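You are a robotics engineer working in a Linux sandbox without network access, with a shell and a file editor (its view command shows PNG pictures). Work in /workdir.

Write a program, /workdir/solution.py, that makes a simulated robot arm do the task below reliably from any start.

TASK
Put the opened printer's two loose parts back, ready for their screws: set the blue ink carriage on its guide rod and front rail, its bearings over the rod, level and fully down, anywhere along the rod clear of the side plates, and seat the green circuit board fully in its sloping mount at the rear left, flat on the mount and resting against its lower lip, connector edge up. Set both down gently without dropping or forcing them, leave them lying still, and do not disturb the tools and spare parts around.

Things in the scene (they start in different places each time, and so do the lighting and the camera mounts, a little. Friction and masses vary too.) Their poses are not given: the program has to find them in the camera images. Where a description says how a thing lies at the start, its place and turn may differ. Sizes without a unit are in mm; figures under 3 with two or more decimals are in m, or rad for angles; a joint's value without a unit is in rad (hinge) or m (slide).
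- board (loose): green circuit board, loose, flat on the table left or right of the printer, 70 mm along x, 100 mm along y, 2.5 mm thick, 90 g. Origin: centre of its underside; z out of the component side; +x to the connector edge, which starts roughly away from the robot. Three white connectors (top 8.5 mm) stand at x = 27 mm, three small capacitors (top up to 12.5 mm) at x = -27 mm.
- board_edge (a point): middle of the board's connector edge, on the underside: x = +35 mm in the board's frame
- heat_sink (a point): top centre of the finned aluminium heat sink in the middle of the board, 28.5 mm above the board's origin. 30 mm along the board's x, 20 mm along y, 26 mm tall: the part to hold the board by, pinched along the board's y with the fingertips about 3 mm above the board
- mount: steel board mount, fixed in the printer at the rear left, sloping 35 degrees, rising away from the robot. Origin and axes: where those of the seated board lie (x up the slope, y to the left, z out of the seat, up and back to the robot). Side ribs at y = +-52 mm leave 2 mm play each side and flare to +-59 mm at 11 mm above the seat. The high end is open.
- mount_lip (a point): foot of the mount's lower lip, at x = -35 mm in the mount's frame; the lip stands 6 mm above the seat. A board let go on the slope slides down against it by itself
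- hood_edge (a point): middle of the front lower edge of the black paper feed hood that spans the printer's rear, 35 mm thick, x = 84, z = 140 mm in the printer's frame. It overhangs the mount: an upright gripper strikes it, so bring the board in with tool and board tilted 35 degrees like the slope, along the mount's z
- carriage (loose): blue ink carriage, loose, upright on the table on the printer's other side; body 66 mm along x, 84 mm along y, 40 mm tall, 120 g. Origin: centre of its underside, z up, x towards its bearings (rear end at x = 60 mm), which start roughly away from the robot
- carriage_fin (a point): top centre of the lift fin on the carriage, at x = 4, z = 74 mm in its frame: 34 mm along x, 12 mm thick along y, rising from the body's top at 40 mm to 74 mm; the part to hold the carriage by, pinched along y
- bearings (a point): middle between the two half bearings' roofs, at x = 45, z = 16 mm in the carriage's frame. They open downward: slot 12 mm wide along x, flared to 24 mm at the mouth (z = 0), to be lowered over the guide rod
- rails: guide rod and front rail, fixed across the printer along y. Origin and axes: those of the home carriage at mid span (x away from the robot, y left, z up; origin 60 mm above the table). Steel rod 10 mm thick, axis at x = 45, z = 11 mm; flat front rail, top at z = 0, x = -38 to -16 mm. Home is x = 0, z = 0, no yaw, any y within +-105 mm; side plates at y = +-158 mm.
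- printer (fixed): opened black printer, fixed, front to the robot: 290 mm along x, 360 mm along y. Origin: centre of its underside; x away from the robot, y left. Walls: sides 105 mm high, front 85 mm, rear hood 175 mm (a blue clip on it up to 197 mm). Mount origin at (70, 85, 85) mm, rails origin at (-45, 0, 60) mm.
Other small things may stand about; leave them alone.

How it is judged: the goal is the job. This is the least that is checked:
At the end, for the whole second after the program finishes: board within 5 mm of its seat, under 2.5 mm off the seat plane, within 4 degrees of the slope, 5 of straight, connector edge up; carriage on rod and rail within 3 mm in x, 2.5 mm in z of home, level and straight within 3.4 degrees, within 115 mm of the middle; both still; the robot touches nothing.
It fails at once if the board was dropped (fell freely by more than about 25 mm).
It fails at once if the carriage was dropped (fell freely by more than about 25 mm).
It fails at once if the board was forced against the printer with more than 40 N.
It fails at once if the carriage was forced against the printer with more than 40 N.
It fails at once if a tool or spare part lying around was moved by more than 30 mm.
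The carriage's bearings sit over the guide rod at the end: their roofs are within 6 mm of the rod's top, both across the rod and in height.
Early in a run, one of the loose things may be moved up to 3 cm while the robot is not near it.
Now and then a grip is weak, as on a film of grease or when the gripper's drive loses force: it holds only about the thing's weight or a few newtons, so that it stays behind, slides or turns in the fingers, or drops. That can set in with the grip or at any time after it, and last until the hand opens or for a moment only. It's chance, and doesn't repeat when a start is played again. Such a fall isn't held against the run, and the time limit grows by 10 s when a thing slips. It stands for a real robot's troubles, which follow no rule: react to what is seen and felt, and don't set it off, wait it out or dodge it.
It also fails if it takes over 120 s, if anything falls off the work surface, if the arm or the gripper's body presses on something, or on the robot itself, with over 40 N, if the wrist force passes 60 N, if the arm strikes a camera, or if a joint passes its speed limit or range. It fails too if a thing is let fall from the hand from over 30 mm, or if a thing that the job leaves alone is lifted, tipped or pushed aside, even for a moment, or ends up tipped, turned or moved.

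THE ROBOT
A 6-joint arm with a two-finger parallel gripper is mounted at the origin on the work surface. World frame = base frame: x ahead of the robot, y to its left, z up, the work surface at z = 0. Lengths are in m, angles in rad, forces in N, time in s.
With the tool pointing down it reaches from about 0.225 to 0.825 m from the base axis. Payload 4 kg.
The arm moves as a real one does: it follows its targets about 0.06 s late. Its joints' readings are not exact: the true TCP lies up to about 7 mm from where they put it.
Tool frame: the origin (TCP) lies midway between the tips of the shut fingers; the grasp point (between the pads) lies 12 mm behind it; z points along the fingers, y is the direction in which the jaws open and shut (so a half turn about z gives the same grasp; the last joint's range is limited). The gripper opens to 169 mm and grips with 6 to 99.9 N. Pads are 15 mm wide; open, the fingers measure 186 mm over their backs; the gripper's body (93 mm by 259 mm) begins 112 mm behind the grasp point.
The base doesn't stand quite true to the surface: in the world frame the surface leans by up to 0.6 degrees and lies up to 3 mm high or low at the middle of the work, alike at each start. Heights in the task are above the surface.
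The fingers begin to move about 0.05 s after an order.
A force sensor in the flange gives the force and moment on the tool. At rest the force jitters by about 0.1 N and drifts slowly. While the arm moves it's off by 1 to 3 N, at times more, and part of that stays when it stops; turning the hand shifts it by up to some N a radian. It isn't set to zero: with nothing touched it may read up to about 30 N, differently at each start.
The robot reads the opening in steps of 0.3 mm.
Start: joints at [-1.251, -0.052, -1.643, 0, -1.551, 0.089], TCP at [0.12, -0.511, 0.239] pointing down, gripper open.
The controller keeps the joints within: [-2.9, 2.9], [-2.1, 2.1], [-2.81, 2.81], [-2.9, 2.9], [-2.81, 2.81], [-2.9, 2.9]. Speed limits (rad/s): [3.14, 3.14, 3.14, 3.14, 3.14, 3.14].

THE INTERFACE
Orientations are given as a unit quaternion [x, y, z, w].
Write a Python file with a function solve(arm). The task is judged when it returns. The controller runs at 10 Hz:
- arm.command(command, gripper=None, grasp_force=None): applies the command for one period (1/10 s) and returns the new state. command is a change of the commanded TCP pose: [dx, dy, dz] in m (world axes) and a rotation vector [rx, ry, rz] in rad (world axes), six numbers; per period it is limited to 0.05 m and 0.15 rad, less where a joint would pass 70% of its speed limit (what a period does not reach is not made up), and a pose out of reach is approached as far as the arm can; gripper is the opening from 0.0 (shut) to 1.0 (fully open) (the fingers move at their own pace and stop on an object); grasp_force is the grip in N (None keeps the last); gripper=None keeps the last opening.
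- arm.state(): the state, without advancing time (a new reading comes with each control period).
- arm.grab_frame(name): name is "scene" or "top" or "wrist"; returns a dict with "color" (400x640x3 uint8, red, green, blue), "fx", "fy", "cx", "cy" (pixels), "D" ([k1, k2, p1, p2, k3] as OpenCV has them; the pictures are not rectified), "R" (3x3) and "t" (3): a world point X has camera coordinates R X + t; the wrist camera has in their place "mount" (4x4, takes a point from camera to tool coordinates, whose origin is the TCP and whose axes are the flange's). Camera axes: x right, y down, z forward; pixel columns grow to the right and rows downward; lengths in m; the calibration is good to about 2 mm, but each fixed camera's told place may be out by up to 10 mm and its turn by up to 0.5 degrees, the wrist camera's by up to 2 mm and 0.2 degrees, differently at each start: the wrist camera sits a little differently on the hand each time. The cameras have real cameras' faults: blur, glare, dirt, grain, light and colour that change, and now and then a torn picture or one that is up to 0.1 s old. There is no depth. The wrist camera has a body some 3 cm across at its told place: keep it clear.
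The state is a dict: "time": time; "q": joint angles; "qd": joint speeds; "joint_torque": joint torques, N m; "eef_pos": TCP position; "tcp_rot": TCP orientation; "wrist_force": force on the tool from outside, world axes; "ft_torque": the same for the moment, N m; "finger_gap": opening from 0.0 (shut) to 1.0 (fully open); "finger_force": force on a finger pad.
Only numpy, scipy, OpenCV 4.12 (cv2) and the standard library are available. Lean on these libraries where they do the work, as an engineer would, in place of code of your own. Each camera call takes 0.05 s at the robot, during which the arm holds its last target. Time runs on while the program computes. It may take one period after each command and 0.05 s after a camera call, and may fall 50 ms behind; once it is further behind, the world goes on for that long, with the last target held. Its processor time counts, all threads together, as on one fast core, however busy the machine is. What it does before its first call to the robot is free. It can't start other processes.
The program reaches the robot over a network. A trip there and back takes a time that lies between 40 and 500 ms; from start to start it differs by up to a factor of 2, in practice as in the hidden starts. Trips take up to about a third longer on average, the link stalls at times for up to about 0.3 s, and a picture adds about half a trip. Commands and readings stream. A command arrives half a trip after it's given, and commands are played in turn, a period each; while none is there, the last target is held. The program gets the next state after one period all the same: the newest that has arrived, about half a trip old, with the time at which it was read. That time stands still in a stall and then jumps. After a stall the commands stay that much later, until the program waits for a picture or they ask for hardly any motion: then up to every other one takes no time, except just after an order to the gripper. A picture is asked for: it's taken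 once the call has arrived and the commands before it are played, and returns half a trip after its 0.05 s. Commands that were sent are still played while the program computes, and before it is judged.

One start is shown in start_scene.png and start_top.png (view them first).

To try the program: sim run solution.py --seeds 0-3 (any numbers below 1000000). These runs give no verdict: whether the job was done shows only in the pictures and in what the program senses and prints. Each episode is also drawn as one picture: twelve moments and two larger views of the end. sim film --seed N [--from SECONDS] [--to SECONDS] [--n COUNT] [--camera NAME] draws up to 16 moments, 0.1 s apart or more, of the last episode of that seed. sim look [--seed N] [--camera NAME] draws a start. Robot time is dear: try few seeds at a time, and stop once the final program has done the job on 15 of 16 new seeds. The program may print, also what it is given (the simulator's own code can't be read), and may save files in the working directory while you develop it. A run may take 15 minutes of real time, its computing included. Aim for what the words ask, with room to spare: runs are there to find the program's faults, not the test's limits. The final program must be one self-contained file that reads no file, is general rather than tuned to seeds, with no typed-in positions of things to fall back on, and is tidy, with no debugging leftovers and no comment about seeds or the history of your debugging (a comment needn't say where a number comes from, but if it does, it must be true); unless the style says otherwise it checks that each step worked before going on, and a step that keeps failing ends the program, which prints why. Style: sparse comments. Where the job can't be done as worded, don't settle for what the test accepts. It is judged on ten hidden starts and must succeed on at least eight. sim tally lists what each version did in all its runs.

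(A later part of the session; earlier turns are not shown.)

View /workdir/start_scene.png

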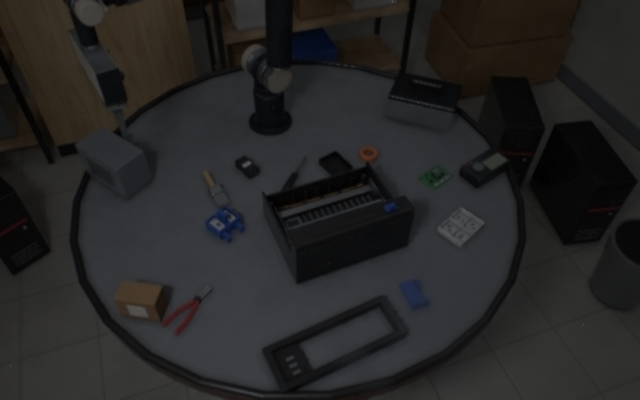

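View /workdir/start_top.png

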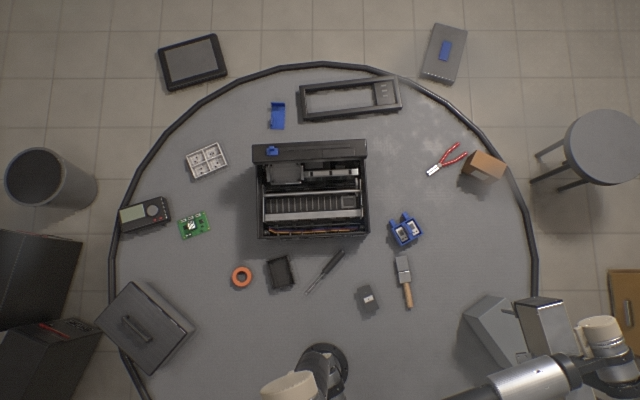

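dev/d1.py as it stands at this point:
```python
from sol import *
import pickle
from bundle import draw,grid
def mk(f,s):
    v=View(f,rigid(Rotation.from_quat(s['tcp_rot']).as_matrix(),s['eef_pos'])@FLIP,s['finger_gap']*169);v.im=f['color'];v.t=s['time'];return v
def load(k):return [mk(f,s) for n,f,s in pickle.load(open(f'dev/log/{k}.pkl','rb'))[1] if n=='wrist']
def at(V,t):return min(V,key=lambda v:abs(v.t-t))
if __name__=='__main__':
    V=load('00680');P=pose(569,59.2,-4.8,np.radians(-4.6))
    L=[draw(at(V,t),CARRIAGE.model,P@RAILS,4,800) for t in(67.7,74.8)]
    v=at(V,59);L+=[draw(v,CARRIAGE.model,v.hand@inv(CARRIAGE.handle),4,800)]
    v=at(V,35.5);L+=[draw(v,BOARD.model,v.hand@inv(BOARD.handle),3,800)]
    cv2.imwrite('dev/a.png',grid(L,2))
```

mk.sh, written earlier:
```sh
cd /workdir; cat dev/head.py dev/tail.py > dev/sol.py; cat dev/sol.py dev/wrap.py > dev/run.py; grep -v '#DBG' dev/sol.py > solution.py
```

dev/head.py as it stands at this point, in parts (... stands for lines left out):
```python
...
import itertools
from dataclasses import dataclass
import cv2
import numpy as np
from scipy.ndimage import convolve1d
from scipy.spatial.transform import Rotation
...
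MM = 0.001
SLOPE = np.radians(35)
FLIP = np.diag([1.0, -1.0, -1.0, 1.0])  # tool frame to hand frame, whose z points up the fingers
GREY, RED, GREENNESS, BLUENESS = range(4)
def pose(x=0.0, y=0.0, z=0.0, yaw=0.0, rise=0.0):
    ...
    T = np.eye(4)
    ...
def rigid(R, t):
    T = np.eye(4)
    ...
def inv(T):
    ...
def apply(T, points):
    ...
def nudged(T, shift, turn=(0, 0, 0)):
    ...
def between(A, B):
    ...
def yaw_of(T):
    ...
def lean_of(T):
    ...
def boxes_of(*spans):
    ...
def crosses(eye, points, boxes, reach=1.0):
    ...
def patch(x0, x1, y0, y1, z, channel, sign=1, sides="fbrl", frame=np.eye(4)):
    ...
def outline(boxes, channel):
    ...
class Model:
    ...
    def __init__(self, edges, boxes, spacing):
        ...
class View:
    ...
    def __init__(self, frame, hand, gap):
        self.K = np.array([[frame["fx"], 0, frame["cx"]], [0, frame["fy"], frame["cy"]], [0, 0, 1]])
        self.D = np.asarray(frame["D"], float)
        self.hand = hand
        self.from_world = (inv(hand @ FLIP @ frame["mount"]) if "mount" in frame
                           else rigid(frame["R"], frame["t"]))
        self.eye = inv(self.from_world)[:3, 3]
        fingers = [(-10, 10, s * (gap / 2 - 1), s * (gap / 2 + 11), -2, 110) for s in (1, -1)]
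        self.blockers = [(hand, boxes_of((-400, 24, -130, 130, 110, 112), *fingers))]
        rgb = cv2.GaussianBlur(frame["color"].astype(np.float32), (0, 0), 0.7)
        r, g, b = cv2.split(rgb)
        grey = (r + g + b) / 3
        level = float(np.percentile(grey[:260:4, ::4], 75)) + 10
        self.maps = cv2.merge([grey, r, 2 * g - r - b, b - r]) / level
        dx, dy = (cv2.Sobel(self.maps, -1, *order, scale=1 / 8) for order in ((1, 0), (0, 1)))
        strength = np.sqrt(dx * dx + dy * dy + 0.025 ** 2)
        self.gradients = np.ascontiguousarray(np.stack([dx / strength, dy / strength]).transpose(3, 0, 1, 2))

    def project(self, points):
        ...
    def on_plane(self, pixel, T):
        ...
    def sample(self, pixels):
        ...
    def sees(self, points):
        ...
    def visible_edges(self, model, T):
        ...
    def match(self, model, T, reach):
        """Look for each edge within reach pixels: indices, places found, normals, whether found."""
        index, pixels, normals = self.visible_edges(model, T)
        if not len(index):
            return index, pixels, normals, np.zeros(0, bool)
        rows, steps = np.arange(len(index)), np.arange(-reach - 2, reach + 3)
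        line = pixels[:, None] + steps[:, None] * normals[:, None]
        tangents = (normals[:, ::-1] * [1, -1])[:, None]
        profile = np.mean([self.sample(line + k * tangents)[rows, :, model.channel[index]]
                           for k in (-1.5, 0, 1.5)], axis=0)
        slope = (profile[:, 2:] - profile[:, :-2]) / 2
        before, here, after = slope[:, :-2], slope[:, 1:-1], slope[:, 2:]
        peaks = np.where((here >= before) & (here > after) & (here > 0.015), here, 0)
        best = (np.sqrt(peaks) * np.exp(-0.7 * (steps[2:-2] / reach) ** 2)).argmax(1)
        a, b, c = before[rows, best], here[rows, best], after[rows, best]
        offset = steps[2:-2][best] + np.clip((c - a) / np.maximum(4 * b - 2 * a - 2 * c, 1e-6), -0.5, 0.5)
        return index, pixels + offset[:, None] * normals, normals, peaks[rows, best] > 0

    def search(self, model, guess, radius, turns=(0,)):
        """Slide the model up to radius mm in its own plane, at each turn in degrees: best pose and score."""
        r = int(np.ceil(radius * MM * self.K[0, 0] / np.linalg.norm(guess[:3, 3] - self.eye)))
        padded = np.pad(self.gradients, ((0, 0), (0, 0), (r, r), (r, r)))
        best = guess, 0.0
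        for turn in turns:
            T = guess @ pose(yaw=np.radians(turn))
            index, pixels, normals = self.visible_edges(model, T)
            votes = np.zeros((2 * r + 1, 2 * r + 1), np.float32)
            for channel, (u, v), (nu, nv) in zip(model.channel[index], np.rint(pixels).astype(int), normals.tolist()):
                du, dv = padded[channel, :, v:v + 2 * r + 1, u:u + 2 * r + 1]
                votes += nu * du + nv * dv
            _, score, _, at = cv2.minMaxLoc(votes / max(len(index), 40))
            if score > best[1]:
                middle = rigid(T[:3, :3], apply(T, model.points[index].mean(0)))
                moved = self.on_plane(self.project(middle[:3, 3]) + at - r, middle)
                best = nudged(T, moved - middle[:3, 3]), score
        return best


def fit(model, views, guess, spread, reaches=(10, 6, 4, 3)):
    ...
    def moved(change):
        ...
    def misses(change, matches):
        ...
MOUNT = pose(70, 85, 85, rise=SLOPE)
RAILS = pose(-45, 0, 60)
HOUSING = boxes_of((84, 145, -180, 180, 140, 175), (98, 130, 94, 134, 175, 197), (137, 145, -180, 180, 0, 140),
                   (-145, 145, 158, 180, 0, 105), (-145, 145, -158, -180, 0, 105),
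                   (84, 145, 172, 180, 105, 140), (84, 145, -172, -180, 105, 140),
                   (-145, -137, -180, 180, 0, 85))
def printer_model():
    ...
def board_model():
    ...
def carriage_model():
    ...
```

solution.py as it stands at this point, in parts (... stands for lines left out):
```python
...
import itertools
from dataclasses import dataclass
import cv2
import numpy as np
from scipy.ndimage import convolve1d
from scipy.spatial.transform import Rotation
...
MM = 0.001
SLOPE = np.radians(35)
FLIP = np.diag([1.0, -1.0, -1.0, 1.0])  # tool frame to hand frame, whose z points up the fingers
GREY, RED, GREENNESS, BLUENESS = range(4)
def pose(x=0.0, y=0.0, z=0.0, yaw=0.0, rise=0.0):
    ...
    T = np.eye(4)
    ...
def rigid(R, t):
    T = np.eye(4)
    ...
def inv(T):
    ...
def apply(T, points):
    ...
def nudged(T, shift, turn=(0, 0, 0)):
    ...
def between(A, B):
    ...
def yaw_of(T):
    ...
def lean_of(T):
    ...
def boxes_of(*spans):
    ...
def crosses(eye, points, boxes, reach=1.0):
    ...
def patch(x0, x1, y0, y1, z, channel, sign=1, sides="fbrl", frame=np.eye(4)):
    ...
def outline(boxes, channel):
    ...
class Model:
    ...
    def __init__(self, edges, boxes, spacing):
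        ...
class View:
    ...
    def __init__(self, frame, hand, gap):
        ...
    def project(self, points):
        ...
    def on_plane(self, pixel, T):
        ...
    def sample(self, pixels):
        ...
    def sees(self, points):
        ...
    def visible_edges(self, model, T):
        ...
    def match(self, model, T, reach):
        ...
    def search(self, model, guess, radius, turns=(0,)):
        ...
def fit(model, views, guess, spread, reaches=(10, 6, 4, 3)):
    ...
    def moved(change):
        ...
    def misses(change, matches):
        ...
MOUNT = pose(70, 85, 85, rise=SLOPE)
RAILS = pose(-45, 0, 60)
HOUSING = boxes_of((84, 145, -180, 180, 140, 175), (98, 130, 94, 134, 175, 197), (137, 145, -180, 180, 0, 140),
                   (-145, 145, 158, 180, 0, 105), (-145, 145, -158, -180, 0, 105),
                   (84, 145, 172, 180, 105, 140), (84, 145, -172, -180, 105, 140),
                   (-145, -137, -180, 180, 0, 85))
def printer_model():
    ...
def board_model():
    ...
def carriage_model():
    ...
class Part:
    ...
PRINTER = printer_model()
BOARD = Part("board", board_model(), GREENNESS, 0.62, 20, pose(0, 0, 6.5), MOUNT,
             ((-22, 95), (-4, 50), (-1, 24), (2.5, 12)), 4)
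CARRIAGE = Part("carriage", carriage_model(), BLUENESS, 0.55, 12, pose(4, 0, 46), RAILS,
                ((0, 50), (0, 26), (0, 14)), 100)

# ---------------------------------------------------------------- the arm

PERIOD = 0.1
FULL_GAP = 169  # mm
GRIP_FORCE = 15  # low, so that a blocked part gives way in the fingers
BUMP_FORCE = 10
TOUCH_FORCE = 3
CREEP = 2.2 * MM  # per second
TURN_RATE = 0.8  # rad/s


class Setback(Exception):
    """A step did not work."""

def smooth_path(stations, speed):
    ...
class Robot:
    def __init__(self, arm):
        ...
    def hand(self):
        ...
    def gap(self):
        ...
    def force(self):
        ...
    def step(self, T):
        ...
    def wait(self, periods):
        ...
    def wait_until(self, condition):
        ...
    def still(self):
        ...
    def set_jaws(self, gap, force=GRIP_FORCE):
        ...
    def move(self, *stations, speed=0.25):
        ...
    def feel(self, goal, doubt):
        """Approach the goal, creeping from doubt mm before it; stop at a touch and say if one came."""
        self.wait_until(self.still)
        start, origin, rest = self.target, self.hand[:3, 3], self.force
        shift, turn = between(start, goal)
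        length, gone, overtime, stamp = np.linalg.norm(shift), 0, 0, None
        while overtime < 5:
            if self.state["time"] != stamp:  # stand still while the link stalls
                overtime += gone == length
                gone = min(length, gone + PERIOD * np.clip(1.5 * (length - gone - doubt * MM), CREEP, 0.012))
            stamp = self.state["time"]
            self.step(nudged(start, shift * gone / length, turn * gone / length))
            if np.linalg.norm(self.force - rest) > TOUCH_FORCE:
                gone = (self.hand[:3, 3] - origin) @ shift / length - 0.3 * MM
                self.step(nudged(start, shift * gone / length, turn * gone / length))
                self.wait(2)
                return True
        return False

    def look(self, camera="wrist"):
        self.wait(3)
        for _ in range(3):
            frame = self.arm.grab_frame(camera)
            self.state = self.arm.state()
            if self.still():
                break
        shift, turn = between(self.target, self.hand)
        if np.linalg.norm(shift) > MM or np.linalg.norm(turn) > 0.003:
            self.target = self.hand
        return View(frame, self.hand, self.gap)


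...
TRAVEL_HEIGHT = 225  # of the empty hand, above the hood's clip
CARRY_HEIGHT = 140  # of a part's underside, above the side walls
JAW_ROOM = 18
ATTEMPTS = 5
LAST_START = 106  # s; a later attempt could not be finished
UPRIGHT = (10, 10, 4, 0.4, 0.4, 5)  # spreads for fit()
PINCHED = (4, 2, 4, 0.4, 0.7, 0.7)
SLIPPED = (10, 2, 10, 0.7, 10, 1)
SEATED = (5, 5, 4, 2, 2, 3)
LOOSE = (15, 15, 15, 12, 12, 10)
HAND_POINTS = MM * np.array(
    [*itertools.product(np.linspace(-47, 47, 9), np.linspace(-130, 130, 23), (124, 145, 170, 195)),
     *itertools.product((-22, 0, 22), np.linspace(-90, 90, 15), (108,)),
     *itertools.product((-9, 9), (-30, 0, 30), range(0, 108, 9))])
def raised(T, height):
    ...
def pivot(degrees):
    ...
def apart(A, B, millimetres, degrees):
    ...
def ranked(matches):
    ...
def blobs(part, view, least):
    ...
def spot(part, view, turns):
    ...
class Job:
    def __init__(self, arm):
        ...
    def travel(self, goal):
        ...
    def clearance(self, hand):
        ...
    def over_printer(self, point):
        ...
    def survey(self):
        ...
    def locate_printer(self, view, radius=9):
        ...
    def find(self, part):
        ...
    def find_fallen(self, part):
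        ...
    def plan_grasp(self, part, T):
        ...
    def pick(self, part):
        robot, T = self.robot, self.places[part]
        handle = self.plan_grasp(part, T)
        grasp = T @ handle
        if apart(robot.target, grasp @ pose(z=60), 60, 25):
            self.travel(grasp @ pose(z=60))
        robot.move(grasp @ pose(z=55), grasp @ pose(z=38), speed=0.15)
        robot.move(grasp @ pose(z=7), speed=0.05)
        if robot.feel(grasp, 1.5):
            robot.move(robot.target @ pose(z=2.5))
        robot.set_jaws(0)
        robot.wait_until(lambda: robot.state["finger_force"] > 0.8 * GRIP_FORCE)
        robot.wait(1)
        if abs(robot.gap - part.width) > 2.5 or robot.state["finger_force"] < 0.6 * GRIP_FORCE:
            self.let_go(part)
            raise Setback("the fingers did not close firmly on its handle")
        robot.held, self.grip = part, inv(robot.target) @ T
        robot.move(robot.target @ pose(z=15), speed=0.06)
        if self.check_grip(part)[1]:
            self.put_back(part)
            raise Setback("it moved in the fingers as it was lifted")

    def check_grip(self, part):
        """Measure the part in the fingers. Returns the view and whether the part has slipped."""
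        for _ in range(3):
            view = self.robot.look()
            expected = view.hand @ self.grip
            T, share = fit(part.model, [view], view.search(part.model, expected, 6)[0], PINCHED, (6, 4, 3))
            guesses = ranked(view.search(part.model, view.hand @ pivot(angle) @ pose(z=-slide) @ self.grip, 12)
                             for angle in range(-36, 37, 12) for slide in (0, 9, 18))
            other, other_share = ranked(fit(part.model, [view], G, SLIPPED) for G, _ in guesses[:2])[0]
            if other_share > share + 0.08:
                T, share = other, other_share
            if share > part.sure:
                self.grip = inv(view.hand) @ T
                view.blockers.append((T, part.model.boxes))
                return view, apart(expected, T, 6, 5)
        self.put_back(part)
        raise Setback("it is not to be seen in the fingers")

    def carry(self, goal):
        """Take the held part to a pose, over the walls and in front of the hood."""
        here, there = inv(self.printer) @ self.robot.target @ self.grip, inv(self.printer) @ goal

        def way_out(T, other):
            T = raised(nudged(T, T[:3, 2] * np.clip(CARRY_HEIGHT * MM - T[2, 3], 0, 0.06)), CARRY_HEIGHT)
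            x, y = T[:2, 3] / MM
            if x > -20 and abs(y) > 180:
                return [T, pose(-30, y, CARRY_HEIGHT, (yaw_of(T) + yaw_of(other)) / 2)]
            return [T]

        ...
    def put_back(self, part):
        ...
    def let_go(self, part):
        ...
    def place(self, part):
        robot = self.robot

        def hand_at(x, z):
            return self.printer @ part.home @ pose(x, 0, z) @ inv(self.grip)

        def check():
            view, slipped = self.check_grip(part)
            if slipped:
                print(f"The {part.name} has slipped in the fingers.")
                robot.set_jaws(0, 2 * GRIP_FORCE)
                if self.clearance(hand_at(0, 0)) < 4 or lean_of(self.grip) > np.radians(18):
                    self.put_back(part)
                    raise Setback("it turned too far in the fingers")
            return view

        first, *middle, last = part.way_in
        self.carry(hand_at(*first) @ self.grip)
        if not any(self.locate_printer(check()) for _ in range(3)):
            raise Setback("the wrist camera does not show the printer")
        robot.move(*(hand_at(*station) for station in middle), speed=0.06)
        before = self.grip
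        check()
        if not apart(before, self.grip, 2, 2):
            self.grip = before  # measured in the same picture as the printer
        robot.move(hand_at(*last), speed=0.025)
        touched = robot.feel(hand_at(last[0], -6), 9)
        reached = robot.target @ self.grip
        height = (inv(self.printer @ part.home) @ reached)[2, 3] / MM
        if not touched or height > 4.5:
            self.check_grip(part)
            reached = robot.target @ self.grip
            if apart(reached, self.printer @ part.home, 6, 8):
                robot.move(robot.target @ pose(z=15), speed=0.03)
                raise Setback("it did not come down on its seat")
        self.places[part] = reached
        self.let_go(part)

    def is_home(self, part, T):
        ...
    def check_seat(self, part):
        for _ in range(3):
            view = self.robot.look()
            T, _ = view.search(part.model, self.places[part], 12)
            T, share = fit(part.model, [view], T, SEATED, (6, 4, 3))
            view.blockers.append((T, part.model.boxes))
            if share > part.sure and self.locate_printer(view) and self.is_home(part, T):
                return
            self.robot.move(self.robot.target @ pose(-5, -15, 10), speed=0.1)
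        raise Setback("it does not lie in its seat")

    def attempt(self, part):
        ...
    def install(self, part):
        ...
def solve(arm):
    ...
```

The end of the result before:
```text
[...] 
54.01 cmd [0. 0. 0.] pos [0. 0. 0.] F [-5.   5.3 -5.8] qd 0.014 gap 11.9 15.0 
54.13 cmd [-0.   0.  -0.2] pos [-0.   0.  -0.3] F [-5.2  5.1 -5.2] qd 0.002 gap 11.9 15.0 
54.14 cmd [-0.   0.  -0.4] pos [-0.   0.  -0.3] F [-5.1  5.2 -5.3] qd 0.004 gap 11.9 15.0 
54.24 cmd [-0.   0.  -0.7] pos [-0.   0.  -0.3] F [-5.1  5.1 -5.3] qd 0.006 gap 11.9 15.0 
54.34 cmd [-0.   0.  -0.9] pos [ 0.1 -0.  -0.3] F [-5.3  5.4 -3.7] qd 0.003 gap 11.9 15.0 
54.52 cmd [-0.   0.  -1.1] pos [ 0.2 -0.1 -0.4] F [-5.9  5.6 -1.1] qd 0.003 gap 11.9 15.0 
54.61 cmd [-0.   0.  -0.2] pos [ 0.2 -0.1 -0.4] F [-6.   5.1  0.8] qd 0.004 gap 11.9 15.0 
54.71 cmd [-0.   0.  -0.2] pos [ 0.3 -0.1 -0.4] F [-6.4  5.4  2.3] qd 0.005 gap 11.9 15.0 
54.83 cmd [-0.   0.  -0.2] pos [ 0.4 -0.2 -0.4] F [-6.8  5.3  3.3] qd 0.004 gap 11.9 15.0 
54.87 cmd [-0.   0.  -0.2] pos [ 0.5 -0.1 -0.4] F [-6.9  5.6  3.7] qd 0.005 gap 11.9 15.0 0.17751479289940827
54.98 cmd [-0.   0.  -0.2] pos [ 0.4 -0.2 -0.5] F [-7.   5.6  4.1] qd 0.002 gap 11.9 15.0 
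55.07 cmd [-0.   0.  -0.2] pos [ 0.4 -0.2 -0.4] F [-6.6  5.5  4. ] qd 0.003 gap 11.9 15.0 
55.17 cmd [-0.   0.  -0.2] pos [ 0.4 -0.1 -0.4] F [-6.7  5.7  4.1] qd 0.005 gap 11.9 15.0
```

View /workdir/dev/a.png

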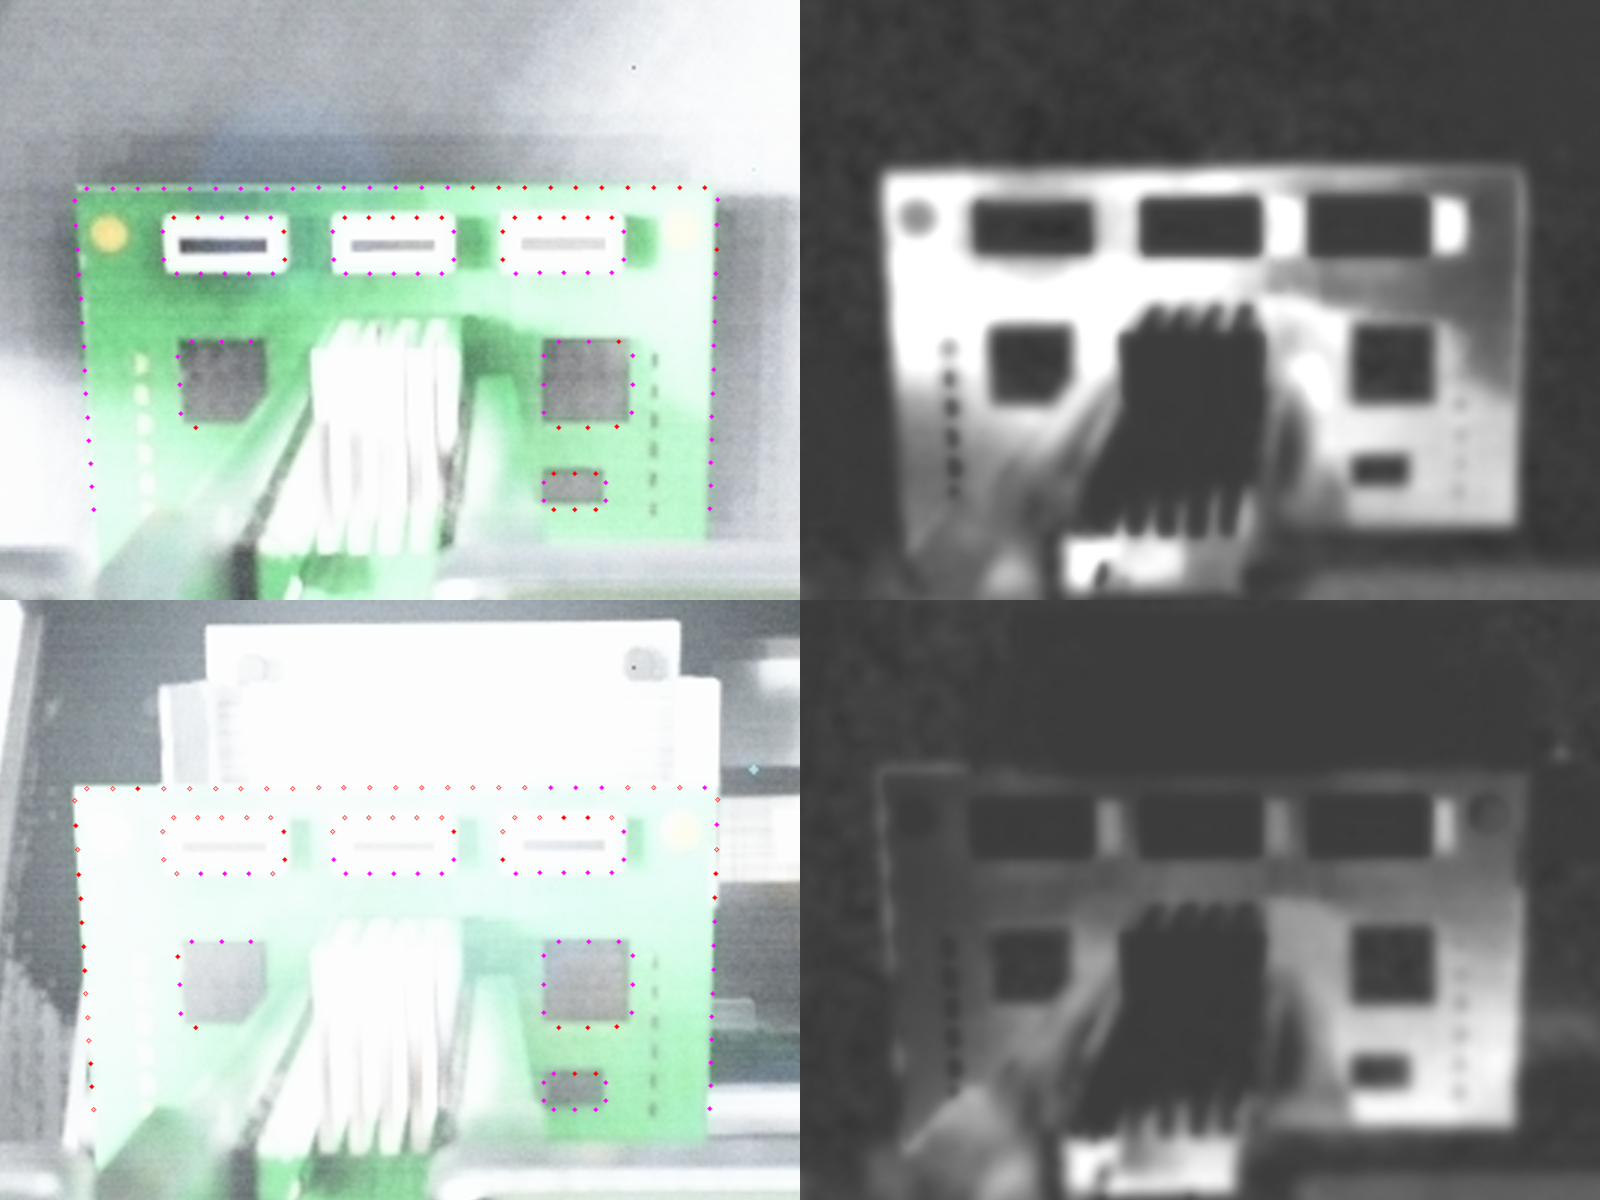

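```bash
cd /workdir; export OMP_NUM_THREADS=1 OPENBLAS_NUM_THREADS=1; cat > dev/ed.py <<'E'
class F:
    def __init__(s,p):s.p=p;s.s=open(p).read()
    def rep(s,a,b):
        assert s.s.count(a)==1,a
        s.s=s.s.replace(a,b);open(s.p,'w').write(s.s)
    def span(s,a,b,new):
        i=s.s.index(a);j=s.s.index(b,i);s.s=s.s[:i]+new+s.s[j:];open(s.p,'w').write(s.s)
H=F('/workdir/dev/head.py');T=F('/workdir/dev/tail.py')
E
cd dev; python3 - <<'E'
from ed import *
H.rep("""        peaks = np.where((here >= before) & (here > after) & (here > 0.015), here, 0)
""","""        washed_out = self.sample(line)[:, 2:-2, GREY] * self.level > 225
        peaks = np.where((here >= before) & (here > after) & (here > np.where(washed_out, 0.004, 0.013)), here, 0)
""")
H.rep("        level = float","        self.level = float")
H.rep("b - r]) / level","b - r]) / self.level")
H.rep("dy * dy + 0.025 ** 2)","dy * dy + np.where(grey > 225, 0.008, 0.025).astype(np.float32)[..., None] ** 2)")
H.span("        strength =","        self.gradients","""        noise = np.where(grey > WASHED_OUT, 0.008, 0.025).astype(np.float32)[..., None]
        strength = np.sqrt(dx ** 2 + dy ** 2 + noise ** 2)
""")
H.rep("self.level > 225","self.level > WASHED_OUT")
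H.rep("range(4)\n","range(4)\nWASHED_OUT = 225  # grey level above which edges and grain are both faint\n")
T.span("    def check_grip","    def carry",'''    def check_grip(self, part):
        """Measure the part in the fingers. Returns the view and whether the part has slipped."""
        for _ in range(3):
            view = self.robot.look()
            expected = view.hand @ self.grip
            T, share = fit(part.model, [view], view.search(part.model, expected, 6)[0], PINCHED, (6, 4, 3))
            show("  grip", inv(view.hand) @ T @ part.handle, share, self.robot.state["time"])  #DBG
            if share < 0.93:
                guesses = ranked(view.search(part.model, view.hand @ pivot(angle) @ pose(z=-slide) @ self.grip, 12)
                                 for angle in range(-36, 37, 12) for slide in (0, 9, 18))
                refits = [fit(part.model, [view], guess, SLIPPED) for guess, _ in guesses[:3]]
                T, share = ranked([(T, share)] + [r for r in refits if r[1] > max(share + 0.1, part.sure)])[0]
                show("    or", inv(view.hand) @ T @ part.handle, share)  #DBG
            if 0.4 < share < 0.8 and not apart(expected, T, 4, 3):
                T = expected  # a poor picture confirms the grip but does not refine it
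            elif share < part.sure:
                continue
            self.grip = inv(view.hand) @ T
            view.blockers.append((T, part.model.boxes))
            return view, apart(expected, T, 6, 5)
        self.put_back(part)
        raise Setback("it is not to be seen in the fingers")

''')
T.rep("TOUCH_FORCE = 3","TOUCH_FORCE = 2.5")
T.rep("CREEP = 2.2","CREEP = 1.8")
T.rep("np.clip(1.5 * (length - gone - doubt * MM), CREEP, 0.012)","np.clip(1.1 * (length - gone - doubt * MM), CREEP, 0.012)")
T.rep("(2.5, 12)","(3.5, 12)")
T.rep("robot.feel(grasp, 1.5)","robot.feel(grasp, 0)")
T.rep("grasp @ pose(z=7)","grasp @ pose(z=5)")
T.rep("pose(-5, -15, 10), speed=0.1)","pose(-10, -50, 15), speed=0.15)")
T.rep("""        if not any(self.locate_printer(check()) for _ in range(3)):
            raise Setback("the wrist camera does not show the printer")
""","""        for _ in range(3):
            if self.locate_printer(check()):
                break
            robot.move(robot.target @ pose(-10, -40, 10), speed=0.15)
        else:
            raise Setback("the wrist camera does not show the printer")
        if apart(robot.target, hand_at(*first), 8, 3):
            robot.move(hand_at(*first), speed=0.15)
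""")
E
cd ..; sh dev/mk.sh; cat > dev/d4.py <<'E'
from d1 import *
V=load('44578')
for t in(15.9,19.1,19.8,44.9,45.6,70.1):
    v=at(V,t);G=v.hand@inv(BOARD.handle)
    T,q=fit(BOARD.model,[v],v.search(BOARD.model,G,6)[0],PINCHED,(6,4,3));show('',inv(G)@T,q)
    T,q=fit(BOARD.model,[v],v.search(BOARD.model,G,6)[0],SLIPPED);show('   ',inv(G)@T,q)
    v.blockers.append((G,BOARD.model.boxes));P=pose(610,-57,-1);show('     P',*fit(PRINTER,[v],v.search(PRINTER,P,9)[0],UPRIGHT,(6,4,3)))
print('negatives')
for k in('44578','19226','66604','49064'):
    V=load(k)
    print([round(fit(p.model,[v],v.search(p.model,v.hand@inv(p.handle),6)[0],PINCHED,(6,4,3))[1],2) for v in (V[0],V[1],V[2],V[-1]) for p in(BOARD,CARRIAGE)])
E
python3 dev/d4.py;  sim run dev/run.py --seeds 0,6-10 | grep -v -e gap -e near -e drawn
```

```text
 [ 1.2 -0.7 -0.7] [0.  0.1 0.4] [0.85]
    [ 1.1 -0.7 -0.8] [0.1 0.5 0.5] [0.85]
     P [610. -57.  -1.] [0. 0. 0.] [0.]
 [ 1.1 -0.5  1.9] [ 0.  -0.2 -0.2] [0.56]
    [ 2.  -0.5  1.6] [ 0.1 -5.2 -0.1] [0.64]
     P [610.7 -59.4  -3.9] [0.1 0.1 0.2] [0.98]
 [ 0.7 -0.4  1.5] [ 0.1 -0.1  0.2] [0.6]
    [ 1.8 -0.5  1.4] [ 0.1 -4.5 -0.1] [0.6]
     P [610.7 -58.4  -3.2] [0.2 0.1 0.2] [0.98]
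 [-0.1 -0.6  0.5] [ 0.  -0.1 -0. ] [0.58]
    [ 0.9 -0.7  0.4] [ 0.1 -4.6 -0.3] [0.67]
     P [610.6 -59.1  -3.8] [0.1 0.1 0.2] [0.96]
 [ 0.2 -0.4  2.1] [ 0.  -0.  -0.1] [0.6]
    [ 1.3 -0.4  1.9] [ 0.2 -4.8 -0.3] [0.69]
     P [610.8 -58.4  -3.4] [0.1 0.1 0.1] [0.98]
 [-0.3 -0.5 -0.7] [ 0.  -0.2  0.1] [0.6]
    [ 1.1 -0.5  1.6] [ 0.1 -4.6 -0.2] [0.7]
     P [610.5 -59.3  -4. ] [0.1 0.1 0.2] [0.96]
negatives
[0.22, 0.3, 0.0, 0.0, 0.18, 0.0, 0.65, 0.17]
[0.0, 0.24, 0.0, 0.0, 0.14, 0.15, 0.19, 0.2]
[0.0, 0.28, 0.0, 0.0, 0.13, 0.17, 0.0, 0.19]
[0.22, 0.19, 0.0, 0.0, 0.18, 0.0, 0.0, 0.12]
seed 0: ran (58.22 s, 1.87 s of it while the program computed)
  peaks (forces smoothed over 0.04 s; joint_speed as a share of its limit): {'wrist_N': 6.97, 'joint_speed': 0.47}
  printed:
    log 44578
      printer [610.  -57.4  -1.1] [0.1 0.1 0.1] [0.92 4.68]
      find [ 525.  -331.8    1.2] [ 0.  -0.  34.5] [1.   7.38]
      grip [ 1.2 -0.7 -0.8] [0.  0.1 0.4] [ 0.85 15.57]
        or [ 1.2 -0.7 -0.8] [0.  0.1 0.4] [0.85]
      grip [ 0.1 -0.6 -1.9] [ 0.  -0.1  0.4] [ 0.61 18.78]
        or [ 0.1 -0.6 -1.9] [ 0.  -0.1  0.4] [0.61]
      printer [610.7 -59.   -3.5] [0.2 0.1 0.2] [ 0.97 18.78]
      grip [ 0.3 -0.7 -1.9] [ 0.  -0.1  0.5] [ 0.54 21.35]
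        or [ 0.3 -0.7 -1.9] [ 0.  -0.1  0.5] [0.54]
      TOUCH [3.5 0.  1.2] [-0.  0. -0.] [ 1.   26.92]
      printer [610.2 -57.9  -2.9] [0.2 0.1 0.3] [ 0.97 30.96]
      FINAL [-0.5 -1.9 -1.7] [ 0.1  0.  -0. ] []
    The board is seated.
      find [410.5 352.9   1.6] [ 0.   0.1 10.6] [ 0.84 34.25]
      grip [ 0.4 -0.7 -0.2] [ 0.   0.1 -0. ] [ 0.73 42.62]
        or [ 0.4 -0.7 -0.2] [ 0.   0.1 -0. ] [0.73]
      grip [ 0.3 -0.6  0.3] [0.  0.  0.2] [ 0.81 46.32]
        or [ 0.3 -0.6  0.3] [0.  0.  0.2] [0.81]
      printer [610.4 -57.7   0.2] [0.  0.4 0.2] [ 0.9  46.32]
      grip [ 0.3 -0.6  0.3] [0.1 0.  0.2] [ 0.8  47.97]
        or [ 0.3 -0.6  0.3] [0.1 0.  0.2] [0.8]
      TOUCH [0.  0.  0.5] [ 0.  0. -0.] [ 1.   54.28]
      printer [610.2 -57.9   0.2] [-0.1  0.3  0.1] [ 0.87 56.75]
      FINAL [ 1.1 -0.1  2. ] [-0.2 -1.1 -0.1] []
    The carriage is seated.
seed 6: ran (60.47 s, 1.59 s of it while the program computed)
  peaks (forces smoothed over 0.04 s; joint_speed as a share of its limit): {'wrist_N': 13.23, 'joint_speed': 0.35}
  printed:
    log 44173
      printer [622.   65.1  -0.5] [ 0.   0.3 -1.4] [0.83 5.25]
      find [371.6 449.8   1.8] [-0.   0.   9.7] [0.99 8.37]
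      grip [-0.1 -1.  -0. ] [ 0.  -0.1 -0.1] [ 0.96 17.05]
      grip [ 0.3 -1.   1.1] [-0.   0.1 -0.2] [ 0.97 20.52]
      printer [622.3  64.7  -1.4] [-0.1  0.  -1.3] [ 0.99 20.52]
      grip [ 0.1 -1.   0.9] [-0.   0.2 -0.2] [ 0.99 23.04]
      TOUCH [3.5 0.  0.8] [-0.  0. -0.] [ 1.  28.9]
      printer [622.5  64.3  -1.4] [ 0.1  0.1 -1.3] [ 0.99 31.66]
      FINAL [-0.5 -0.3 -0.6] [-0.5  1.6 -0. ] []
    The board is seated.
      find [ 538.6 -396.4    0. ] [ 0.1  0.1 12.2] [ 0.97 35.66]
      grip [-0.  -0.6  0.2] [ 0.   0.3 -0.1] [ 0.85 44.3 ]
        or [-0.  -0.6  0.2] [ 0.   0.3 -0.1] [0.85]
      grip [ 0.2 -0.8  0.7] [0.1 0.5 0. ] [ 0.81 48.31]
        or [ 0.2 -0.8  0.7] [0.1 0.5 0. ] [0.81]
      printer [622.6  65.    0.6] [-0.1  0.5 -1.3] [ 0.97 48.31]
      grip [ 0.1 -0.8  0.5] [0.1 0.7 0. ] [ 0.84 50.05]
        or [ 0.1 -0.8  0.5] [0.1 0.7 0. ] [0.84]
      TOUCH [ 0.  -0.   0.2] [ 0.  0. -0.] [ 1.   56.27]
      printer [622.4  64.9   0.8] [-0.1  0.3 -1.3] [ 0.88 58.95]
      FINAL [ 0.5 -0.4  0.2] [ 0.7 -0.6 -0.2] []
    The carriage is seated.
seed 7: ran (55.53 s, 1.43 s of it while the program computed)
  peaks (forces smoothed over 0.04 s; joint_speed as a share of its limit): {'wrist_N': 10.63, 'joint_speed': 0.32}
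  printed:
    log 23873
      printer [584.    3.3  -1.3] [-0.   0.2 -4.1] [0.89 4.69]
      find [579.1 308.    0.2] [-0.   0.1  0.1] [1.   7.22]
      grip [ 0.5  0.1 -0. ] [-0.1  0.1 -0. ] [ 1.   15.65]
      grip [0.7 0.1 0.8] [-0.1  0.2 -0. ] [ 0.91 18.16]
        or [0.7 0.1 0.8] [-0.1  0.2 -0. ] [0.91]
      printer [584.1   2.4  -2.8] [-0.   0.1 -4. ] [ 0.87 18.16]
      grip [0.4 0.2 0.1] [-0.1  0.3 -0.1] [ 0.97 20.69]
      TOUCH [3.5 0.  0.9] [-0.  0. -0.] [ 1.   26.38]
      printer [584.6   2.2  -2.1] [-0.1  0.1 -4.1] [ 0.83 28.82]
      FINAL [-0.5 -0.3 -0.8] [-0.3  1.2  0. ] []
    The board is seated.
      find [ 333.7 -310.2   -0.4] [0.1 0.1 4.3] [ 0.92 32.43]
      grip [0.6 0.3 0. ] [-0.   0.4 -0.1] [ 0.94 40.67]
      grip [0.8 0.1 0.9] [0.1 0.2 0.1] [ 0.92 44.07]
        or [0.8 0.1 0.9] [0.1 0.2 0.1] [0.92]
      printer [584.1   3.7  -0.3] [-0.1  0.3 -4. ] [ 0.88 44.07]
      grip [0.7 0.1 1. ] [0.1 0.2 0.1] [ 0.87 45.73]
        or [0.7 0.1 1. ] [0.1 0.2 0.1] [0.87]
      TOUCH [-0.  -0.   1.1] [ 0.  0. -0.] [ 1.  51.6]
      printer [583.6   3.3  -0.3] [-0.   0.2 -4.1] [ 0.86 54.03]
      FINAL [0.5 0.2 1.3] [ 0.2 -0.7  0.1] []
    The carriage is seated.
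seed 8: ran (59.83 s, 1.78 s of it while the program computed)
  peaks (forces smoothed over 0.04 s; joint_speed as a share of its limit): {'wrist_N': 14.01, 'joint_speed': 0.27}
  printed:
    log 01892
      printer [520.6  14.3  -1.3] [0.1 0.2 3.2] [0.92 5.09]
      find [469.7 364.7   0.2] [-0.  -0.  -0.6] [1.   8.04]
      grip [-0.1  0.1 -0.2] [ 0.  -0.1 -0.1] [ 0.99 16.92]
      grip [-0.   0.2  0.1] [ 0.   0.1 -0.2] [ 1.   19.84]
      printer [520.3  13.7  -3.2] [ 0.  -0.   3.2] [ 0.84 19.84]
      grip [-0.1  0.1  0.3] [ 0.   0.1 -0.2] [ 0.99 22.37]
      TOUCH [3.5 0.  0.3] [0. 0. 0.] [ 1.   28.58]
      printer [521.2  13.3  -3.1] [ 0.  -0.   3.2] [ 0.94 31.23]
      FINAL [-0.3 -0.3  0.1] [-0.3  1.1 -0. ] []
    The board is seated.
      find [ 414.1 -360.4   -0.7] [  0.1   0.1 -12. ] [ 0.98 34.96]
      grip [ 0.3  0.1 -0.1] [-0.   0.3 -0.2] [ 0.84 43.72]
        or [ 0.3  0.1 -0.1] [-0.   0.3 -0.2] [0.84]
      grip [0.4 0.1 0.2] [-0.   0.5 -0.2] [ 0.91 47.43]
        or [0.4 0.1 0.2] [-0.   0.5 -0.2] [0.91]
      printer [520.3  13.7  -0.1] [-0.1  0.4  3.2] [ 0.95 47.43]
      grip [0.4 0.1 0.2] [-0.   0.5 -0.2] [ 0.91 49.21]
        or [0.4 0.1 0.2] [-0.   0.5 -0.2] [0.91]
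      TOUCH [ 0. -0. -0.] [ 0.  0. -0.] [ 1.   55.64]
      printer [520.3  13.8  -0.1] [0.  0.3 3.3] [ 0.9  58.32]
      FINAL [ 0.4 -0.8  1.1] [-0.5 -0.1 -0.1] []
    The carriage is seated.
seed 9: ran (57.63 s, 1.42 s of it while the program computed)
  peaks (forces smoothed over 0.04 s; joint_speed as a share of its limit): {'wrist_N': 13.95, 'joint_speed': 0.25}
  printed:
    log 44235
      printer [557.8  29.5  -0.8] [-0.   0.2 -0.1] [0.81 4.85]
      find [416.9 404.    1.3] [ 0.   0.  22.2] [0.98 7.58]
      grip [ 0.1 -1.2 -0.4] [-0.  -0.1 -0.2] [ 1.   15.93]
      grip [ 0.3 -1.2  0.8] [ 0.  -0.2 -0.3] [ 0.99 18.92]
      printer [557.5  28.5  -1.6] [-0.1 -0.   0.1] [ 0.92 18.92]
      grip [ 0.1 -1.2  0.4] [ 0.  -0.3 -0.2] [ 0.98 21.48]
      TOUCH [3.5 0.  0.8] [0. 0. 0.] [ 1.   27.29]
      printer [558.   28.6  -1.9] [-0.2  0.  -0. ] [ 0.95 29.78]
      FINAL [-0.2 -0.4  0.7] [-0.  1.  0.] []
    The board is seated.
      find [ 438.1 -387.    -1.2] [  0.    0.2 -19.8] [ 1.   33.47]
      grip [-0.3 -0.9 -0.4] [-0.   0.2 -0.2] [ 0.92 41.67]
        or [-0.3 -0.9 -0.4] [-0.   0.2 -0.2] [0.92]
      grip [-0.1 -1.   0.4] [ 0.   0.3 -0.1] [ 0.92 45.38]
        or [-0.1 -1.   0.4] [ 0.   0.3 -0.1] [0.92]
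      printer [557.8  29.7   0.4] [-0.1  0.3  0. ] [ 0.93 45.38]
      grip [-0.  -1.1  0.5] [ 0.   0.5 -0.1] [ 0.9  47.09]
        or [-0.  -1.1  0.5] [ 0.   0.5 -0.1] [0.9]
      TOUCH [0.  0.  0.1] [ 0.  0. -0.] [ 1.   53.63]
      printer [557.5  29.5   0.1] [-0.1  0.3  0. ] [ 0.87 56.12]
      FINAL [ 0.5 -0.3  0.6] [ 0.5 -0.3  0. ] []
    The carriage is seated.
seed 10: ran (57.98 s, 1.55 s of it while the program computed)
  peaks (forces smoothed over 0.04 s; joint_speed as a share of its limit): {'wrist_N': 12.95, 'joint_speed': 0.36}
  printed:
    log 28875
      printer [588.5 -60.7  -3.2] [0.1 0.2 1.8] [0.87 4.72]
      find [482.7 340.6  -0.9] [ -0.    0.  -26.9] [1.   7.78]
      grip [-0.1  0.9  0.7] [-0.  -0.2  0.1] [ 0.95 16.56]
      grip [0.1 0.9 1.4] [ 0.  -0.3 -0.1] [ 0.98 19.68]
      printer [589.2 -60.8  -5.1] [0.1 0.1 1.9] [ 0.94 19.68]
      grip [-0.   1.1  1. ] [ 0.1 -0.4 -0.1] [ 0.99 22.22]
      TOUCH [ 3.5 -0.   1.6] [-0.  0. -0.] [ 1.   27.48]
      printer [589.3 -61.8  -4.6] [0.1 0.2 1.9] [ 0.96 30.18]
      FINAL [-0.3  0.8  1.6] [ 0.5  0.4 -0.1] []
    The board is seated.
      find [ 438.  -386.3   -1.6] [  0.1   0.1 -15.9] [ 0.96 33.67]
      grip [ 0.5  1.3 -0.6] [-0.   0.3 -0. ] [ 0.95 42.18]
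      grip [ 0.5  1.3 -0.5] [-0.   0.5  0.1] [ 0.92 45.4 ]
        or [ 0.5  1.3 -0.5] [-0.   0.5  0.1] [0.92]
      printer [588.5 -61.   -1.4] [-0.   0.3  1.8] [ 0.93 45.4 ]
      grip [ 0.5  1.3 -0.5] [-0.   0.5  0.1] [ 0.92 47.14]
        or [ 0.5  1.3 -0.5] [-0.   0.5  0.1] [0.92]
      TOUCH [ 0.  -0.  -0.5] [ 0.  0. -0.] [ 1.   53.94]
      printer [588.1 -61.1  -1.8] [0.  0.2 1.8] [ 0.87 56.48]
      FINAL [0.5 0.  0.7] [ 0.1 -0.2  0.1] []
    The carriage is seated.
6 run
```

```bash
cd /workdir; sed -i 's/share + 0.1, part.sure/share + 0.14, part.sure/' dev/tail.py; sh dev/mk.sh; cat > dev/inj.py <<'E'
_S={'n':0,'done':set()}
_C={'44173':(lambda p:p[1]<.41,lambda p:p[1]>-.03),'23873':(lambda p:p[1]<.12,lambda p:p[2]>.11),'44578':(lambda p:p[1]>-.2,lambda p:p[1]<.1),
'01892':(lambda p:p[1]<.105 and p[2]<.145,lambda p:p[1]>-.25),'19226':(lambda p:p[1]<.2,lambda p:p[1]>-.2),'12508':(lambda p:p[1]>.0,lambda p:p[1]<.1 and p[2]<.15)}
def inject(s,g,f):
    if 'k' not in _S:_S['k']='%05d'%(int(abs(s['wrist_force'][0])*1e4)%100000)
    i=int(s['finger_gap']*169<16)
    if s['finger_force']>8 and s['finger_gap']*169>9 and i not in _S['done'] and _C[_S['k']][i](s['eef_pos']):
        _S['done'].add(i);_S['n']=3;print('INJECT',s['time'],s['eef_pos']);return s['finger_gap']+1.5/169,f
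    _S['n']-=1
    return (0. if _S['n']==0 else g),f
E
cat dev/run.py dev/inj.py > dev/runi.py; sim run dev/runi.py --seeds 0,6,7 | grep -v -e gap -e near -e ' or '
```

```text
seed 0: ran (66.11 s, 4.53 s of it while the program computed)
  peaks (forces smoothed over 0.04 s; joint_speed as a share of its limit): {'wrist_N': 9.12, 'joint_speed': 0.46}
  printed:
    log 44578
      printer [610.  -57.3  -1.2] [0.1 0.1 0.1] [0.92 4.7 ]
      find [ 525.  -331.8    1.1] [ 0.  -0.  34.5] [1.   7.48]
      grip [ 2.8  0.8 -0.4] [0.  0.2 0.2] [ 0.52 15.62]
    Setback with the board at 17 s: it moved in the fingers as it was lifted.
      find [ 524.9 -333.     1.1] [-0.  -0.  34.3] [ 1.   19.37]
      grip [ 1.  -0.6 -0.7] [0.  0.1 0.2] [ 0.82 27.68]
    INJECT 29.55 [ 0.55743101 -0.18491159  0.15184952]
    Setback with the board at 30 s: it slipped out of the fingers.
      fallen [582.6 -34.7  67.3] [  0.3 -27.7  -2.4] [ 0.68 32.73]
      fallen [582.7 -34.7  68.3] [  0.6 -28.   -2.5] [ 0.65 32.73]
      fallen2 [581.4 -35.4  58.6] [  2.6 -25.5  -3.6] [ 0.52 35.63]
    Setback with the board at 36 s: it is not to be seen lying with its handle up.
      fallen [580.5 -35.7  69.2] [  0.9 -34.4  -0.9] [ 0.82 38.27]
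      fallen [580.1 -36.2  73.1] [  2.5 -35.4  -1.8] [ 0.8  38.27]
      fallen2 [578.3 -36.4  69.6] [  6.  -41.2  -4.4] [ 0.56 40.88]
      FINAL [-91.6 -63.9  46.6] [ 3.4 -6.4 -3.3] []
      grip [ 1.1 -0.9 -6. ] [0.1 0.  0.2] [ 0.74 48.51]
    Setback with the board at 50 s: it moved in the fingers as it was lifted.
      fallen [582.5 -37.2  70.2] [  3.2 -29.8  -4.6] [ 0.74 52.74]
      fallen [582.5 -37.1  69.1] [  2.2 -29.8  -4.2] [ 0.72 52.74]
      fallen2 [581.8 -36.5  57. ] [  5.  -26.7  -5.4] [ 0.57 55.52]
      FINAL [-95.9 -64.   34.4] [ 1.8  8.1 -4.9] []
    Setback with the board at 63 s: the hand bumped into something.
seed 6: ran (81.52 s, 4.9 s of it while the program computed)
  peaks (forces smoothed over 0.04 s; joint_speed as a share of its limit): {'wrist_N': 10.46, 'joint_speed': 0.36}
  printed:
    log 44173
      printer [621.9  65.2  -0.5] [ 0.   0.3 -1.4] [0.86 5.1 ]
      find [371.5 449.7   1.7] [-0.   0.1  9.7] [1.   8.36]
      grip [-0.  -1.   0.1] [ 0.  -0.1 -0.1] [ 0.96 17.05]
    INJECT 18.4667 [0.41172428 0.40259092 0.15097341]
    Setback with the board at 19 s: it slipped out of the fingers.
      fallen [501.4 300.3   2.3] [-0.6  1.4 -6.8] [ 0.93 21.63]
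      fallen [501.  300.9  -0.5] [ 0.8  2.2 -7. ] [ 0.93 21.63]
      fallen2 [501.5 299.3   3.7] [ 0.   0.1 -6.8] [ 0.85 24.06]
      grip [ 1.6 -4.6 -4.8] [-0.   0.1 -0. ] [ 0.48 32.46]
    Setback with the board at 34 s: it moved in the fingers as it was lifted.
      find [500.6 297.4   0.6] [-0.   0.  -6.8] [ 0.96 36.4 ]
      grip [-0.   1.8 -0.5] [0.1 0.  0.8] [ 0.75 44.93]
      grip [0.2 1.7 0.4] [0.1 0.  0.6] [ 0.77 47.58]
      printer [622.4  65.1  -1.6] [-0.1 -0.  -1.3] [ 0.96 47.58]
      grip [ 0.1  1.8 -0.1] [ 0.1 -0.   0.6] [ 0.74 50.3 ]
      TOUCH [3.5 0.  4.6] [-0.  0.  0.] [ 1.   53.88]
      grip [ 0.3  1.1 -0. ] [0.1 0.1 0.4] [ 0.68 54.79]
      printer [622.4  64.2  -1.5] [-0.1 -0.  -1.3] [ 0.89 57.4 ]
      FINAL [-0.2  0.5  0.1] [-0.1  1.5 -0. ] []
    The board is seated.
      find [ 538.6 -396.3   -0.1] [ 0.   0.1 12.2] [ 0.98 61.39]
      grip [ 1.  -0.6 -0.2] [ 0.   0.4 -0. ] [ 0.86 69.95]
    INJECT 72.7833 [ 0.57378385 -0.00529924  0.18768775]
      grip [ 4.  -3.5 -2.6] [0.  0.4 0. ] [ 0.2  73.86]
    Setback with the carriage at 74 s: it slipped out of the fingers.
      fallen [577.8  73.   61.2] [ 0.8  0.4 -0.2] [ 1.   75.87]
      fallen [577.7  73.   61.4] [ 0.8  0.5 -0.2] [ 1.   75.87]
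      fallen2 [577.6  72.4  58.7] [ 0.4  0.2 -0.1] [ 0.94 79.97]
      FINAL [0.1 7.  0.2] [0.5 0.2 1.2] []
    The carriage is seated.
seed 7: ran (89.7 s, 4.65 s of it while the program computed)
  peaks (forces smoothed over 0.04 s; joint_speed as a share of its limit): {'wrist_N': 7.3, 'joint_speed': 0.48}
  printed:
    log 23873
      printer [583.8   3.3  -1.4] [-0.   0.2 -4.1] [0.89 4.77]
      find [579.1 308.2   0.2] [-0.   0.1  0.1] [1.   7.36]
      grip [0.6 0.1 0.1] [-0.1  0.2 -0. ] [ 1.   15.84]
    INJECT 17.6333 [0.58401179 0.11919299 0.15676055]
      grip [-5.1  2.1  0.1] [-0.1  0.2 -0. ] [ 0.   18.36]
      grip [-3.7 -4.5  0.1] [-0.1  0.2 -0. ] [ 0.   19.15]
    Setback with the board at 19 s: it slipped out of the fingers.
      fallen [453.   21.7  92.8] [ 16.3  -3.2 -10.9] [ 0.55 21.62]
      fallen [437.6 -45.8  59.3] [-21.7  -7.    5.2] [ 0.54 21.62]
      fallen2 [452.8  22.8  89.7] [ 19.   -5.1 -12.7] [ 0.2  25.07]
    Setback with the board at 26 s: it is not to be seen lying with its handle up.
      fallen [561.3  87.4  62.5] [  1.7 -30.6  -6.6] [ 0.9 27.8]
      fallen [561.3  87.4  62.6] [  2.7 -30.7  -6.9] [ 0.9 27.8]
      fallen2 [561.6  85.7  57.6] [  3.3 -29.2  -7.4] [ 0.72 30.58]
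      FINAL [-95.5  -4.4  35. ] [ 1.4  5.6 -2.9] []
      grip [3.4 0.3 1.3] [ 0.  -0.2  0.4] [ 0.7 38.1]
      grip [4.6 0.4 1.1] [ 0.  -0.1  0.8] [ 0.55 39.92]
    The board has slipped in the fingers.
      printer [584.7   2.2  -2.1] [-0.1  0.1 -4.1] [ 0.89 40.12]
      grip [5.  0.4 0.9] [  0.  -16.4   1. ] [ 0.89 43.35]
      TOUCH [ 3.5 -0.   1.9] [ 0.  0. -0.] [ 1.   48.64]
      printer [584.1   2.6  -0.7] [-0.1  0.1 -4.1] [ 0.84 51.08]
      FINAL [-1.  -0.7 -2.5] [0.3 0.6 0.1] []
    The board is seated.
      find [ 333.7 -310.1   -0.5] [0.1 0.1 4.3] [ 0.93 54.58]
      grip [ 0.2  0.3 -0.3] [-0.   0.4 -0.1] [ 0.93 62.78]
    INJECT 63.4583 [ 0.33789107 -0.3105686   0.11067671]
    Setback with the carriage at 64 s: it slipped out of the fingers.
      find [ 352.8 -291.1   -0.7] [-0.   0.2  2.4] [ 0.94 66.21]
      grip [ 0.2  0.3 -0.5] [-0.   0.4 -0.1] [ 0.95 74.6 ]
      grip [0.4 0.1 0.5] [0.  0.1 0. ] [ 0.9  77.79]
      printer [584.    3.6  -0.2] [-0.1  0.3 -4. ] [ 0.89 77.79]
      grip [0.3 0.1 0.6] [ 0.1  0.1 -0. ] [ 0.89 79.61]
      TOUCH [-0.   0.   0.6] [0. 0. 0.] [ 1.   85.72]
      printer [583.8   3.4  -0.3] [-0.1  0.1 -4.1] [ 0.86 88.21]
      FINAL [0.5 0.1 1.6] [ 0.3 -0.4  0. ] []
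    The carriage is seated.
seed 0 drawn, picture: /workdir/pics/film_20_0.png
seed 6 drawn, picture: /workdir/pics/film_20_6.png
seed 7 drawn, picture: /workdir/pics/film_20_7.png
3 run
```

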